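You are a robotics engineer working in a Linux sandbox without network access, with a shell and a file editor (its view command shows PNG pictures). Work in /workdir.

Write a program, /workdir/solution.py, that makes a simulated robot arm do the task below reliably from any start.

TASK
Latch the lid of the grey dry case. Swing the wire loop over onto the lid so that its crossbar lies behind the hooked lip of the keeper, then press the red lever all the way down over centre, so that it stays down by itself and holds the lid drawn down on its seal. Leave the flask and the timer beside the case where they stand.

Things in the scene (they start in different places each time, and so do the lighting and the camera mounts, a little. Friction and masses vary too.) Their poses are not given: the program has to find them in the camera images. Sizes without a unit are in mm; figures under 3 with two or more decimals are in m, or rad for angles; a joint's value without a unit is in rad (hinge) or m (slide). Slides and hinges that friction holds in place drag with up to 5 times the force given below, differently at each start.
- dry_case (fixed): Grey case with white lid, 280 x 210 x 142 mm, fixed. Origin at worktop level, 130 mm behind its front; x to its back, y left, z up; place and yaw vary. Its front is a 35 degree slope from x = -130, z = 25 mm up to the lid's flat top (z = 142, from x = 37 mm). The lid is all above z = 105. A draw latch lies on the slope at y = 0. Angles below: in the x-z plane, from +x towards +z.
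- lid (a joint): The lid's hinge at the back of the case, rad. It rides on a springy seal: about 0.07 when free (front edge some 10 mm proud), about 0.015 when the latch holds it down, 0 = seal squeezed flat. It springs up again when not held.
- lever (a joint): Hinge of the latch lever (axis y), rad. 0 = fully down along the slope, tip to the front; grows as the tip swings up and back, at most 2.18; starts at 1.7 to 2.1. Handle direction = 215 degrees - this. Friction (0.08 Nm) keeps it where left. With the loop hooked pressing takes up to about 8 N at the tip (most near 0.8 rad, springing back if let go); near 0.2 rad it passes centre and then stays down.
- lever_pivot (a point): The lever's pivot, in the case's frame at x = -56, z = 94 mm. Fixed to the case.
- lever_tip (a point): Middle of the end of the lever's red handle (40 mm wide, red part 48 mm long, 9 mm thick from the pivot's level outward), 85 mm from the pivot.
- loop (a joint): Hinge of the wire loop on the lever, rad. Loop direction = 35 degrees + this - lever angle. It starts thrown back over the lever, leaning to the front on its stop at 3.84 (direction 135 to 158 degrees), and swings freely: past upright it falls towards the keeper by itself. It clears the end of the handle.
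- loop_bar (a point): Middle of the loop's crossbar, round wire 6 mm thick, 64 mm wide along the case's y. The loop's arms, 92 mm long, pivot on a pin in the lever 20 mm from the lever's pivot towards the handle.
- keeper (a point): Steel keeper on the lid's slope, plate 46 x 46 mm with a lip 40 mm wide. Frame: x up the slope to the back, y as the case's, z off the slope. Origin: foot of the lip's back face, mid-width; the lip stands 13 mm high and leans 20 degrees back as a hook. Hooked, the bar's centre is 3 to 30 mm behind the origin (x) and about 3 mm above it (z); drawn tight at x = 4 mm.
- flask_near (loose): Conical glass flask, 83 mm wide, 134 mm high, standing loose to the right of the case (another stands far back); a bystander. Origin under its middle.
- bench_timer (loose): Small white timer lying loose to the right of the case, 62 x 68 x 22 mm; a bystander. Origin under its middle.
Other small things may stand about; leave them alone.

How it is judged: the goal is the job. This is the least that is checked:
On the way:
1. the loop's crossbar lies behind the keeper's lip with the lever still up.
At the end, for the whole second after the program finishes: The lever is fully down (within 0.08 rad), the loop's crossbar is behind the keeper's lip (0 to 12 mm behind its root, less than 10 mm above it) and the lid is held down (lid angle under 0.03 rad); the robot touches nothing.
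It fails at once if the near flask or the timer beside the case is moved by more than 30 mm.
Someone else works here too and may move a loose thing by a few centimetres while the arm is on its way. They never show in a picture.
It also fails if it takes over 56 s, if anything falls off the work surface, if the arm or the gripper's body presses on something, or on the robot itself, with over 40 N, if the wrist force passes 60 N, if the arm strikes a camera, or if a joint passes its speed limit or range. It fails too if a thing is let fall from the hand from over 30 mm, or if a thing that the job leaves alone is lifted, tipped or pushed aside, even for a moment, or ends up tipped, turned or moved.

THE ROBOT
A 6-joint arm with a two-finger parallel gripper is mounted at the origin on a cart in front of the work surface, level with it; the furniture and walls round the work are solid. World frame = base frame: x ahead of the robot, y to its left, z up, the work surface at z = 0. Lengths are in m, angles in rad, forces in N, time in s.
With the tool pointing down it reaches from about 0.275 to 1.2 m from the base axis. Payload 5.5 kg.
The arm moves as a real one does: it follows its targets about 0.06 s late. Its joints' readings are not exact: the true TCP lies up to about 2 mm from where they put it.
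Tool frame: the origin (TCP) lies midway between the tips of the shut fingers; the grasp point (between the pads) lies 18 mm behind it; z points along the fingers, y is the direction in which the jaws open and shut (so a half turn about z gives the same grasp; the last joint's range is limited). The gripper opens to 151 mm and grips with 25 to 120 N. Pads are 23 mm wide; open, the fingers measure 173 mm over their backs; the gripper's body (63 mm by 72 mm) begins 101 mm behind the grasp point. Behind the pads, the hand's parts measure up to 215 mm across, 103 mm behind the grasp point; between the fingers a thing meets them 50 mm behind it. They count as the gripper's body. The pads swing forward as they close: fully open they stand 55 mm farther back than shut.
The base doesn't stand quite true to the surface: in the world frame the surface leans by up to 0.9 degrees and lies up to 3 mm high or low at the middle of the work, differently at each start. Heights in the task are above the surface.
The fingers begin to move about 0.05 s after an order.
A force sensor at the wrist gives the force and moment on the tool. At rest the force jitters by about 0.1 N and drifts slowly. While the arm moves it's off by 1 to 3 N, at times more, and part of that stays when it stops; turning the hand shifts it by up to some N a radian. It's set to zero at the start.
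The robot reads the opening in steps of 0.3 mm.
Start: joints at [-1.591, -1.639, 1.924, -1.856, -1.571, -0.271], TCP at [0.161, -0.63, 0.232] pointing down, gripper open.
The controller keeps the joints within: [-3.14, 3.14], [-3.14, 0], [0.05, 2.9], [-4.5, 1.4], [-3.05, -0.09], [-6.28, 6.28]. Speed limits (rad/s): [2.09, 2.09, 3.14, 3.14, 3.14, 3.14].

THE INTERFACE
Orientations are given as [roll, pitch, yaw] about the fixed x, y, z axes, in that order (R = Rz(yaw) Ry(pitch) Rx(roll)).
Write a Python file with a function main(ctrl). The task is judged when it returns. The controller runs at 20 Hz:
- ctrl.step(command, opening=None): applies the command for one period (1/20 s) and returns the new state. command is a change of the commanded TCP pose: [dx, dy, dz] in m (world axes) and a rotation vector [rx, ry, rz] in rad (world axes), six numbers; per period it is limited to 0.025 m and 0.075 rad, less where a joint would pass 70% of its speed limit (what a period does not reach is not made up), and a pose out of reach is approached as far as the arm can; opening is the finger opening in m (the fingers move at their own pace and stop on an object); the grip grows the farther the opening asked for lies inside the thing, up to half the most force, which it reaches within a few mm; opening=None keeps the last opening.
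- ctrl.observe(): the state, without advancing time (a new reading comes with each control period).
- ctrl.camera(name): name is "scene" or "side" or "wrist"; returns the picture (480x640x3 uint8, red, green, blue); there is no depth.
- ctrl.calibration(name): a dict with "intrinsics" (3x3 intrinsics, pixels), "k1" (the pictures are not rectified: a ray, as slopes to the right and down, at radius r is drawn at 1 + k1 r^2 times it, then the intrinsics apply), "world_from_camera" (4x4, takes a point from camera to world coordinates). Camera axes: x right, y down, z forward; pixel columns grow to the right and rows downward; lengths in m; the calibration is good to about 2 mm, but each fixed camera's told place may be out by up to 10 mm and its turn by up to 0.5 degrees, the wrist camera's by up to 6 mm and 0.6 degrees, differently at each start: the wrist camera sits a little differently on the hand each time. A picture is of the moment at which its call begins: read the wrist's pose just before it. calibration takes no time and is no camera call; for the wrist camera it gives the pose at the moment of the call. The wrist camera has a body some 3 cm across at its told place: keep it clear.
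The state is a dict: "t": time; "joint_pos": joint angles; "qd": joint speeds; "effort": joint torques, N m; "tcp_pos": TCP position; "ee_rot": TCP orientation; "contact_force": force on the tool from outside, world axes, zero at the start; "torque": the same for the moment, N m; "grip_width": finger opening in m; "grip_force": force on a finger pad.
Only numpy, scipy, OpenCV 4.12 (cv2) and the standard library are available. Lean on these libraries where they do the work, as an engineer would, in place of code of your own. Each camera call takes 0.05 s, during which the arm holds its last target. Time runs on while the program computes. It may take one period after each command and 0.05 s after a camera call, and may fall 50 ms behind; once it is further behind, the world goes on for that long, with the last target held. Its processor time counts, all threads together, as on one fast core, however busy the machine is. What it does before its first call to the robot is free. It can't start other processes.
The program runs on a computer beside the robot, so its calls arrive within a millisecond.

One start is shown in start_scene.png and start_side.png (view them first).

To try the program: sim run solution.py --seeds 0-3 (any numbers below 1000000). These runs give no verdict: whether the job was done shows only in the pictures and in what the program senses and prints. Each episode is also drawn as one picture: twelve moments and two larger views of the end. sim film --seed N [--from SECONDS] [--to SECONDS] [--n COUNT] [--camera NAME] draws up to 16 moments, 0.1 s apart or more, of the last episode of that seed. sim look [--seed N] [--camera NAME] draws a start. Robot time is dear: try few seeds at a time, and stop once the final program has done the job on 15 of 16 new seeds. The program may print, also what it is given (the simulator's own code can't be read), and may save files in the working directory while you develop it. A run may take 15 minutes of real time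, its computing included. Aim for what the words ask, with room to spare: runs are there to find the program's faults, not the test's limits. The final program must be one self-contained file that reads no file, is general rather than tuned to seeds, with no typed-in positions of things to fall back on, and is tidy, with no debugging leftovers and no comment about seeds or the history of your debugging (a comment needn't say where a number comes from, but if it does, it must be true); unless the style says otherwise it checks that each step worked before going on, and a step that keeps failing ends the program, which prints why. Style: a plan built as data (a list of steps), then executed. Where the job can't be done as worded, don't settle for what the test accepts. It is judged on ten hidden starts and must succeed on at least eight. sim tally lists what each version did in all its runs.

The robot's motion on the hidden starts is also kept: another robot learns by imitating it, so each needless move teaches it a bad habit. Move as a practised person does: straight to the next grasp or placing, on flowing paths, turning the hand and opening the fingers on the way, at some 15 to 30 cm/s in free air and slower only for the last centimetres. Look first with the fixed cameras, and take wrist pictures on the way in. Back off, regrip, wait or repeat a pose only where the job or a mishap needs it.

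View /workdir/start_scene.png

View /workdir/start_side.png

```bash
cd /workdir; ls -la; sim --help; nproc; python3 -c "import cv2,scipy,numpy;print(cv2.__version__,scipy.__version__,numpy.__version__)"
```

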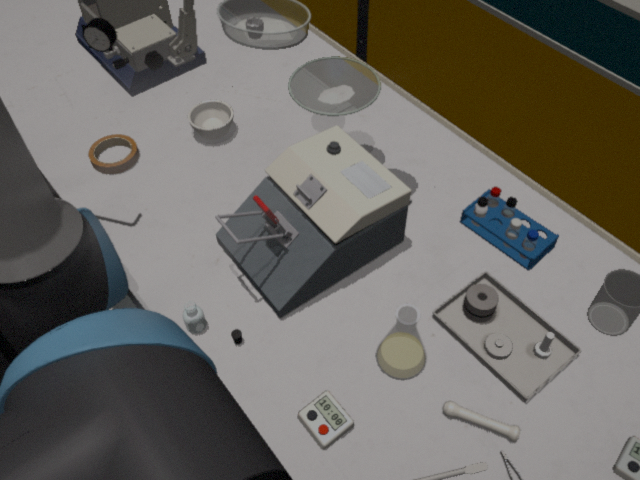

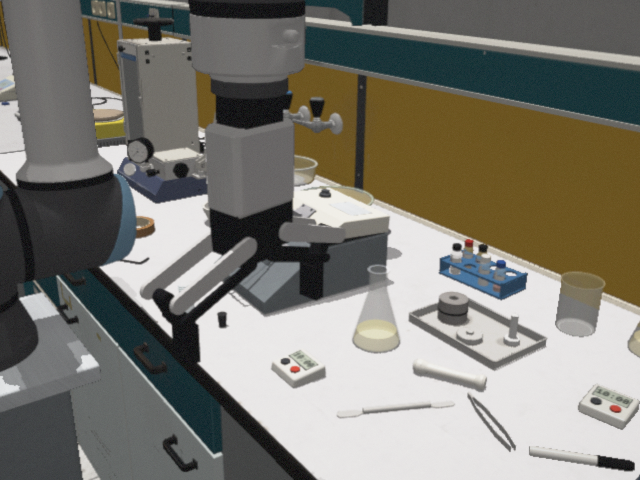

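```text
total 924
drwxr-xr-x  3 agent agent   4096 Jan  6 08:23 .
drwxr-xr-x 23 root  root    4096 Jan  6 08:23 ..
drwxr-xr-x  2 agent agent   4096 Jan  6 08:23 pics
-rw-r--r--  1 agent agent 458111 Jan  1  1970 start_scene.png
-rw-r--r--  1 agent agent 472316 Jan  1  1970 start_side.png
usage: sim [-h] {run,look,film,tally} ...

positional arguments:
  {run,look,film,tally}

options:
  -h, --help            show this help message and exit
4
4.12.0 1.16.1 2.3.5
```

```bash
cd /workdir; sim run --help; sim look --help; sim film --help; ls pics
cat > p0.py <<'E'
import numpy as np, cv2, pickle
def main(ctrl):
    np.set_printoptions(precision=4,suppress=True)
    s=ctrl.observe(); print(s)
    d={}
    for n in ['scene','side','wrist']:
        c=ctrl.calibration(n); print(n,c)
        d[n]=(c,ctrl.camera(n))
    import os,time
    os.makedirs('d0',exist_ok=True)
    pickle.dump((s,d),open('d0/%d.pkl'%time.time_ns(),'wb'))
E
sim run p0.py --seeds 0
```

```text
usage: sim run [-h] [--seeds SEEDS] [--film] program

positional arguments:
  program

options:
  -h, --help     show this help message and exit
  --seeds SEEDS
  --film
usage: sim look [-h] [--seed SEED] [--camera CAMERA]

options:
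  -h, --help       show this help message and exit
  --seed SEED
  --camera CAMERA
usage: sim film [-h] [--seed SEED] [--from START] [--to STOP] [--n N]
                [--camera CAMERA]

options:
  -h, --help       show this help message and exit
  --seed SEED
  --from START
  --to STOP
  --n N
  --camera CAMERA
seed 0: ran (1.45 s)
  peaks (forces smoothed over 0.04 s; joint_speed as a share of its limit): {'wrist_N': 0.04, 'joint_speed': 0.0}
  printed:
    {'t': 0.0, 'joint_pos': array([-1.591 , -1.6387,  1.9242, -1.8563, -1.5708, -0.271 ]), 'qd': array([ 0.0012, -0.0003, -0.0023, -0.0002, -0.0016, -0.0001]), 'effort': array([ -0.2242, -39.6555, -47.2958,  -4.5859,   0.0007,   0.014 ]), 'tcp_pos': array([ 0.1613, -0.6297,  0.232 ]), 'ee_rot': array([ 3.1416,  0.    , -1.32  ]), 'contact_force': array([0., 0., 0.]), 'torque': array([-0.0001, -0.0008,  0.0005]), 'grip_force': 0.0, 'grip_width': 0.150866}
    scene {'intrinsics': array([[621.4912,   0.    , 326.6756],
           [  0.    , 621.4912, 242.0791],
           [  0.    ,   0.    ,   1.    ]]), 'k1': 0.03296720327503376, 'world_from_camera': array([[ 0.7677, -0.5083,  0.3902,  0.1571],
           [-0.6401, -0.5787,  0.5054, -0.688 ],
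           [-0.0311, -0.6378, -0.7696,  0.9107],
           [ 0.    ,  0.    ,  0.    ,  1.    ]])}
    side {'intrinsics': array([[696.2896,   0.    , 328.9604],
           [  0.    , 696.2896, 239.2444],
           [  0.    ,   0.    ,   1.    ]]), 'k1': -0.01639215555759112, 'world_from_camera': array([[ 0.7955, -0.2488,  0.5525, -0.1499],
           [-0.6052, -0.2805,  0.745 , -1.1356],
           [-0.0304, -0.9271, -0.3737,  0.5938],
           [ 0.    ,  0.    ,  0.    ,  1.    ]])}
    wrist {'intrinsics': array([[478.0873,   0.    , 318.5494],
           [  0.    , 478.0873, 239.5715],
           [  0.    ,   0.    ,   1.    ]]), 'k1': -0.10461699807547567, 'world_from_camera': array([[-0.9683, -0.2387, -0.0735,  0.1951],
           [-0.2498,  0.9238,  0.2901, -0.7031],
           [-0.0014,  0.2993, -0.9542,  0.4541],
           [ 0.    ,  0.    ,  0.    ,  1.    ]])}
1 run
```

```bash
cd /workdir; for s in 1 2 3 4 5 6; do sim look --seed $s --camera scene; done; sim look --seed 0 --camera wrist; ls pics d0
```

```text
picture: /workdir/pics/look_1.png
picture: /workdir/pics/look_2.png
picture: /workdir/pics/look_3.png
picture: /workdir/pics/look_4.png
picture: /workdir/pics/look_5.png
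picture: /workdir/pics/look_6.png
picture: /workdir/pics/look_7.png
d0:
1799223877134196998.pkl

pics:
look_1.png
look_2.png
look_3.png
look_4.png
look_5.png
look_6.png
look_7.png
```

```bash
cd /workdir; python3 -c "
import cv2,numpy as np
I=[cv2.imread(f'pics/look_{i}.png') for i in range(1,7)];print(I[0].shape)
cv2.imwrite('m.png',np.vstack([np.hstack(I[:3]),np.hstack(I[3:])]))
a=cv2.imread('start_scene.png')[110:330,200:430];cv2.imwrite('z.png',cv2.resize(a,None,fx=4,fy=4,interpolation=cv2.INTER_CUBIC))"
```

View /workdir/m.png

View /workdir/z.png

View /workdir/pics/look_7.png

```text
(480, 640, 3)
```

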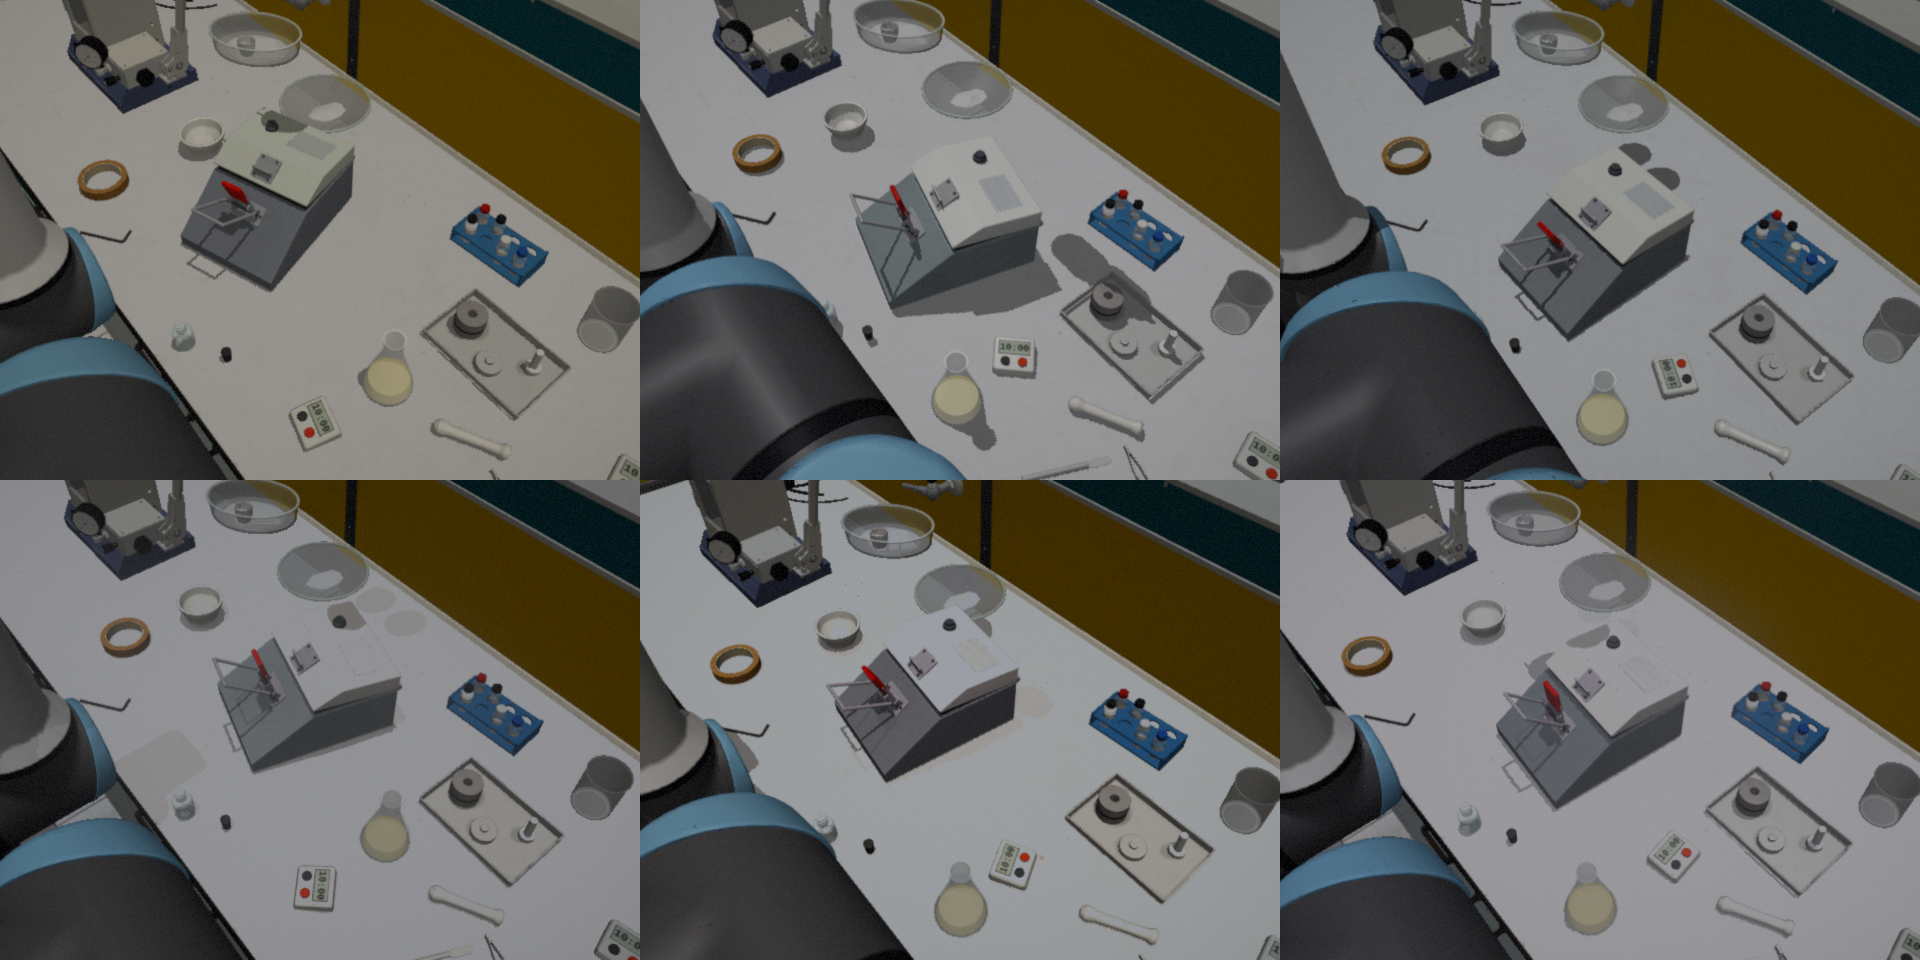

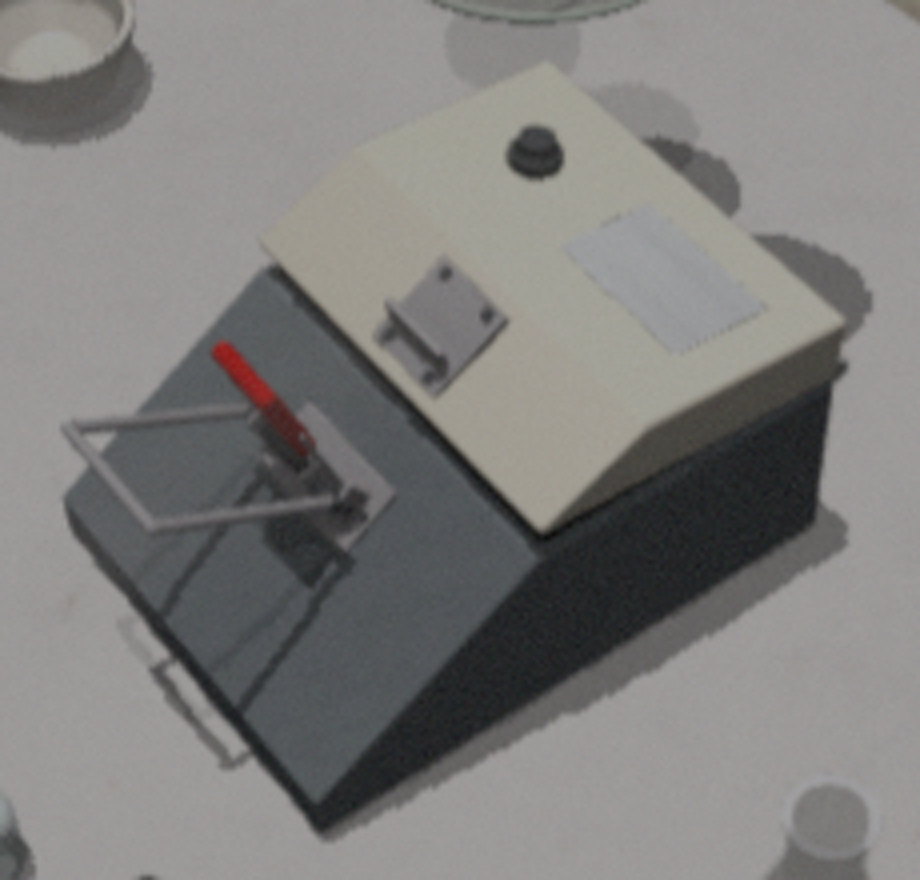

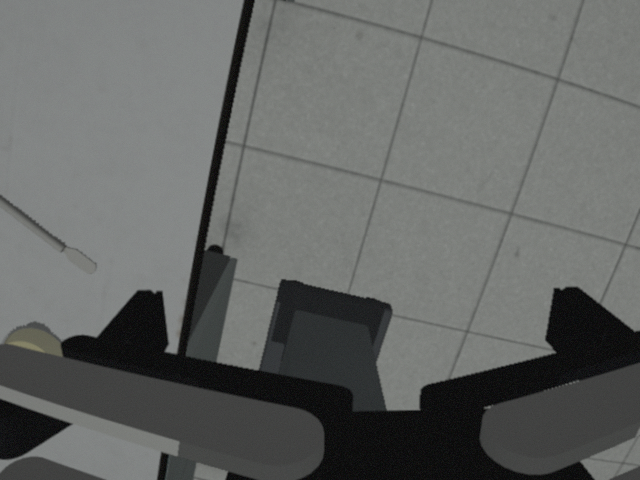

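```bash
cd /workdir; cat > p0.py <<'E'
import numpy as np, cv2, pickle,os,time
def main(ctrl):
    s=ctrl.observe()
    d={}
    for n in ['scene','side','wrist']:
        d[n]=(ctrl.calibration(n),ctrl.camera(n))
    pickle.dump((s,d),open('d0/%d.pkl'%time.time_ns(),'wb'))
E
sim run p0.py --seeds 1-7 | grep seed
cat > g.py <<'E'
import numpy as np,cv2,pickle,glob
from scipy.spatial.transform import Rotation as R
np.set_printoptions(precision=4,suppress=True)
def fk(q):
    a=[0,-.6127,-.57155,0,0,0];d=[.1807,0,0,.17415,.11985,.11655];al=[np.pi/2,0,0,np.pi/2,-np.pi/2,0]
    T=np.diag([-1.,-1,1,1]);out=[]
    for i in range(6):
        c,s=np.cos(q[i]),np.sin(q[i]);ca,sa=np.cos(al[i]),np.sin(al[i])
        T=T@np.array([[c,-s*ca,s*sa,a[i]*c],[s,c*ca,-c*sa,a[i]*s],[0,sa,ca,d[i]],[0,0,0,1]]);out.append(T)
    return out
if __name__=='__main__':
  for f in sorted(glob.glob('d0/*')):
    s,d=pickle.load(open(f,'rb'))
    T=np.eye(4);T[:3,:3]=R.from_euler('xyz',s['ee_rot']).as_matrix();T[:3,3]=s['tcp_pos']
    print(s['joint_pos'],s['tcp_pos']); print((np.linalg.inv(fk(s['joint_pos'])[-1])@T)[:3].ravel())
    print((np.linalg.inv(T)@d['wrist'][0]['world_from_camera'])[:3].ravel())
    c,im=d['scene'];im=im.astype(int)
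    m=((im[...,0]>1.8*im[...,1]+15)&(im[...,0]>1.8*im[...,2]+15)).astype(np.uint8)
    n,l,st,ce=cv2.connectedComponentsWithStats(m)
    for i in range(1,n):
        if st[i,4]>30:
            r=c['world_from_camera'][:3,:3]@np.linalg.inv(c['intrinsics'])@[*ce[i],1];o=c['world_from_camera'][:3,3]
            print('   ',st[i,4],ce[i],o+r*(.152-o[2])/r[2],im[l==i].mean(0))
E
python3 g.py
```

```text
seed 1: ran (1.45 s)
seed 2: ran (1.45 s)
seed 3: ran (1.45 s)
seed 4: ran (1.45 s)
seed 5: ran (1.45 s)
seed 6: ran (1.45 s)
seed 7: ran (1.45 s)
[-1.591  -1.6387  1.9242 -1.8563 -1.5708 -0.271 ] [ 0.1613 -0.6297  0.232 ]
[ 0.      1.      0.      0.     -1.      0.     -0.      0.0004 -0.
 -0.      1.      0.2825]
[ 0.0016 -0.9542 -0.2993  0.0795  1.      0.002  -0.0008 -0.0145  0.0014
 -0.2993  0.9542 -0.2221]
    78 [274.7692 186.2308] [ 0.5546 -0.0349  0.152 ] [134.2949  46.8974  46.1282]
    65 [490.8923 189.1231] [ 0.8245 -0.2836  0.152 ] [104.3846  31.8462  29.4462]
    40 [374.325 341.   ] [ 0.4769 -0.3716  0.152 ] [140.875  62.7    53.875]
[-1.591  -1.6387  1.9242 -1.8563 -1.5708 -0.271 ] [ 0.1613 -0.6297  0.232 ]
[ 0.      1.      0.      0.     -1.      0.     -0.      0.0004 -0.
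 -0.      1.      0.2825]
[ 0.0016 -0.9542 -0.2993  0.0795  1.      0.002  -0.0008 -0.0145  0.0014
 -0.2993  0.9542 -0.2221]
    65 [496.7231 214.4769] [ 0.8206 -0.2791  0.152 ] [97.3692 18.1077 14.8462]
    158 [269.1709 233.3544] [ 0.4849 -0.0948  0.152 ] [102.0253  14.4494  12.557 ]
    48 [400.9583 362.8125] [ 0.5036 -0.3982  0.152 ] [133.5625  41.5208  24.5   ]
[-1.591  -1.6387  1.9242 -1.8563 -1.5708 -0.271 ] [ 0.1613 -0.6297  0.232 ]
[ 0.      1.     -0.      0.     -1.      0.     -0.      0.0004 -0.
  0.      1.      0.2825]
[ 0.0016 -0.9542 -0.2993  0.0795  1.      0.002  -0.0008 -0.0145  0.0014
 -0.2993  0.9542 -0.2221]
    140 [257.65   199.1214] [ 0.5129 -0.0452  0.152 ] [105.4714  19.6571  17.4   ]
    65 [482.5385 193.6615] [ 0.8162 -0.276   0.152 ] [103.6923  19.4308  16.4308]
    52 [382.1154 361.5577] [ 0.4687 -0.4059  0.152 ] [142.9038  44.5385  25.7308]
    78 [631.4359 473.2949] [ 0.6005 -0.7084  0.152 ] [121.      34.5769  18.7308]
[-1.591  -1.6387  1.9242 -1.8563 -1.5708 -0.271 ] [ 0.1613 -0.6297  0.232 ]
[ 0.      1.      0.      0.     -1.      0.      0.      0.0004  0.
 -0.      1.      0.2825]
[ 0.0016 -0.9542 -0.2993  0.0795  1.      0.002  -0.0008 -0.0145  0.0014
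 -0.2993  0.9542 -0.2221]
    254 [234.5394 191.2087] [0.5298 0.021  0.152 ] [100.3898  11.8228   8.685 ]
    73 [484.8767 208.3562] [ 0.8263 -0.2808  0.152 ] [103.7534  19.      14.2466]
    69 [309. 432.] [ 0.3625 -0.3953  0.152 ] [136.7536  39.6087  19.5797]
[-1.591  -1.6387  1.9242 -1.8563 -1.5708 -0.271 ] [ 0.1613 -0.6297  0.232 ]
[ 0.      1.     -0.      0.     -1.      0.     -0.      0.0004 -0.
  0.      1.      0.2825]
[ 0.0016 -0.9542 -0.2993  0.0795  1.      0.002  -0.0008 -0.0145  0.0014
 -0.2993  0.9542 -0.2221]
    73 [256.4795 177.3562] [0.5558 0.0076 0.152 ] [133.7123  40.6027  40.5616]
    54 [481.2222 197.2593] [ 0.8229 -0.2741  0.152 ] [97.2037 30.7037 29.8519]
    61 [304.4426 412.3115] [ 0.3559 -0.3821  0.152 ] [140.1639  44.1475  29.6885]
[-1.591  -1.6387  1.9242 -1.8563 -1.5708 -0.271 ] [ 0.1613 -0.6297  0.232 ]
[ 0.      1.     -0.      0.     -1.      0.     -0.      0.0004 -0.
  0.      1.      0.2825]
[ 0.0016 -0.9542 -0.2993  0.0795  1.      0.002  -0.0008 -0.0145  0.0014
 -0.2993  0.9542 -0.2221]
    205 [272.0146 214.2195] [ 0.5494 -0.0462  0.152 ] [101.9512  30.1171  30.3659]
    50 [485.84 205.22] [ 0.8369 -0.2693  0.152 ] [107.46  36.64  36.52]
    48 [406.25 372.  ] [ 0.5153 -0.4042  0.152 ] [144.5     57.0625  47.9167]
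[-1.591  -1.6387  1.9242 -1.8563 -1.5708 -0.271 ] [ 0.1613 -0.6297  0.232 ]
[ 0.      1.     -0.      0.     -1.      0.     -0.      0.0004 -0.
  0.      1.      0.2825]
[ 0.0016 -0.9542 -0.2993  0.0795  1.      0.002  -0.0008 -0.0145  0.0014
 -0.2993  0.9542 -0.2221]
    178 [233.3708 198.1124] [0.5298 0.0251 0.152 ] [106.764   10.9888   9.6011]
    64 [483.0312 213.0625] [ 0.8201 -0.282   0.152 ] [96.2031 15.4844 13.4062]
    53 [384.3585 376.6792] [ 0.4849 -0.3912  0.152 ] [152.283   44.6038  22.2642]
[-1.591  -1.6387  1.9242 -1.8563 -1.5708 -0.271 ] [ 0.1613 -0.6297  0.232 ]
[ 0.      1.      0.      0.     -1.      0.     -0.      0.0004 -0.
 -0.      1.      0.2825]
[ 0.0016 -0.9542 -0.2993  0.0795  1.      0.002  -0.0008 -0.0145  0.0014
 -0.2993  0.9542 -0.2221]
    99 [217.8485 180.5657] [0.5265 0.0604 0.152 ] [129.5657  38.0909  36.596 ]
    65 [319.8769 433.1231] [ 0.3485 -0.4135  0.152 ] [148.8     52.2462  39.4308]
```

```bash
cd /workdir; mkdir -p d1; cat > p1.py <<'E'
import numpy as np, cv2, pickle,os,time
from scipy.spatial.transform import Rotation as R, Slerp
from scipy.interpolate import CubicSpline
def main(ctrl):
    np.set_printoptions(precision=4,suppress=True)
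    V=[]
    def shot(n):
        s=ctrl.observe();c=ctrl.calibration(n);im=ctrl.camera(n);V.append((n,s,c,im));return c,im
    c,im=shot('scene');im=im.astype(int)
    m=((im[...,0]>1.8*im[...,1]+15)&(im[...,0]>1.8*im[...,2]+15)).astype(np.uint8)
    n,l,st,ce=cv2.connectedComponentsWithStats(m)
    best=None
    for i in range(1,n):
        r=c['world_from_camera'][:3,:3]@np.linalg.inv(c['intrinsics'])@[*ce[i],1];o=c['world_from_camera'][:3,3]
        p=o+r*(.152-o[2])/r[2]
        if st[i,4]>30 and p[1]>-.2 and p[0]<.7: best=p
    s=ctrl.observe();p=s['tcp_pos'].copy();r=R.from_euler('xyz',s['ee_rot'])
    goal=np.array([best[0]-.12,best[1],.23]);rg=R.from_euler('y',-12,degrees=True)*R.from_euler('x',np.pi)
    sp=CubicSpline([0,.5,.8,1],[p,[.36,-.34,.28],goal+[0,-.1,.04],goal]);sl=Slerp([0,.7,1],R.concatenate([r,rg,rg]))
    N=70
    for k in range(1,N+1):
        u=k/N;u=u*u*(3-2*u)
        q=sp(u);rr=sl(u)
        s=ctrl.step(np.r_[q-p,(rr*r.inv()).as_rotvec()],0.0);p,r=q,rr
        if k in(30,38,46,54): shot('wrist')
        if k==22: shot('side')
        if k%10==0: print(k,s['tcp_pos']-p,s['contact_force'],s['joint_pos'],s['grip_width'],s['grip_force'])
    for k in range(6): s=ctrl.step(np.zeros(6))
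    print(s['tcp_pos']-p,s['contact_force'])
    for n in('wrist','side','scene'): shot(n)
    pickle.dump(V,open('d1/%d.pkl'%time.time_ns(),'wb'))
E
sim run p1.py --seeds 0-1
python3 -c "
import pickle,glob,cv2,numpy as np
V=pickle.load(open(sorted(glob.glob('d1/*'))[0],'rb'));I=[v[3][...,::-1] for v in V]
cv2.imwrite('m.png',np.vstack([np.hstack(I[i:i+3]) for i in (0,3,6)]))"
```

View /workdir/m.png

```text
seed 0: ran (5.55 s)
  peaks (forces smoothed over 0.04 s; joint_speed as a share of its limit): {'wrist_N': 6.0, 'joint_speed': 0.28}
  printed:
    10 [-0.004  -0.0041 -0.0012] [-1.0978  0.0792 -1.5059] [-1.5717 -1.667   1.9429 -1.8549 -1.559  -0.3362] 0.080441 0.0
    20 [-0.0075 -0.0101 -0.0021] [-2.7487 -0.0551  0.0302] [-1.501  -1.7708  2.0075 -1.8381 -1.5219 -0.5187] 0.0009390000000000001 0.0
    30 [-0.0087 -0.0153 -0.0017] [-4.8354  0.1797  0.0526] [-1.3602 -1.9384  2.0987 -1.7897 -1.4692 -0.7358] 0.0 0.0
    40 [-0.0064 -0.0156  0.0001] [-8.9764 -5.0753 -0.7451] [-1.1379 -2.0994  2.1803 -1.7449 -1.4179 -0.9122] 0.0 0.0
    50 [-0.0024 -0.0117  0.0022] [-6.8633 -2.6901 -2.5807] [-0.8726 -2.184   2.2462 -1.769  -1.4109 -0.8615] -0.0 0.0
    60 [ 0.0005 -0.0054  0.0027] [-7.6999 -4.1696 -1.7371] [-0.6758 -2.2163  2.3079 -1.8267 -1.4403 -0.6652] -0.0 0.0
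    70 [ 0.0001 -0.0003  0.0002] [-7.903  -3.9599 -1.6279] [-0.6147 -2.2357  2.3457 -1.8526 -1.4506 -0.6045] -0.0 0.0
    [ 0.  0. -0.] [-7.9861 -4.1891 -1.4721]
seed 1: ran (5.55 s)
  peaks (forces smoothed over 0.04 s; joint_speed as a share of its limit): {'wrist_N': 7.38, 'joint_speed': 0.34}
  printed:
    10 [-0.0053 -0.0013 -0.0012] [0.4054 1.1409 0.2979] [-1.5617 -1.6405  1.9188 -1.8575 -1.5591 -0.3262] 0.080441 0.0
    20 [-0.0079 -0.0092 -0.0022] [-0.3223  0.5158  1.3792] [-1.479  -1.7017  1.9515 -1.852  -1.5226 -0.4966] 0.0009390000000000001 0.0
    30 [-0.0072 -0.0187 -0.0017] [ 0.5102  5.1292 -1.1868] [-1.3494 -1.8884  2.0673 -1.8092 -1.4699 -0.7249] 0.0 0.0
    40 [-0.0043 -0.0202  0.    ] [ 2.3878  4.2169 -0.8534] [-1.137  -2.1383  2.1974 -1.7232 -1.418  -0.9112] 0.0 0.0
    50 [-0.0013 -0.014   0.0023] [0.7763 6.1421 2.6867] [-0.8154 -2.2814  2.2812 -1.7155 -1.4189 -0.804 ] -0.0 0.0
    60 [ 0.0003 -0.0049  0.0027] [0.7905 6.876  0.4096] [-0.5612 -2.3003  2.3374 -1.7859 -1.4599 -0.5515] -0.0 0.0
    70 [ 0.     -0.0001  0.0002] [0.9587 6.3771 0.4165] [-0.4968 -2.3044  2.3694 -1.8204 -1.4715 -0.4878] 0.0 0.0
    [ 0.  0. -0.] [0.65   6.2661 0.581 ]
seed 0 drawn, picture: /workdir/pics/film_10_0.png
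seed 1 drawn, picture: /workdir/pics/film_10_1.png
2 run
```

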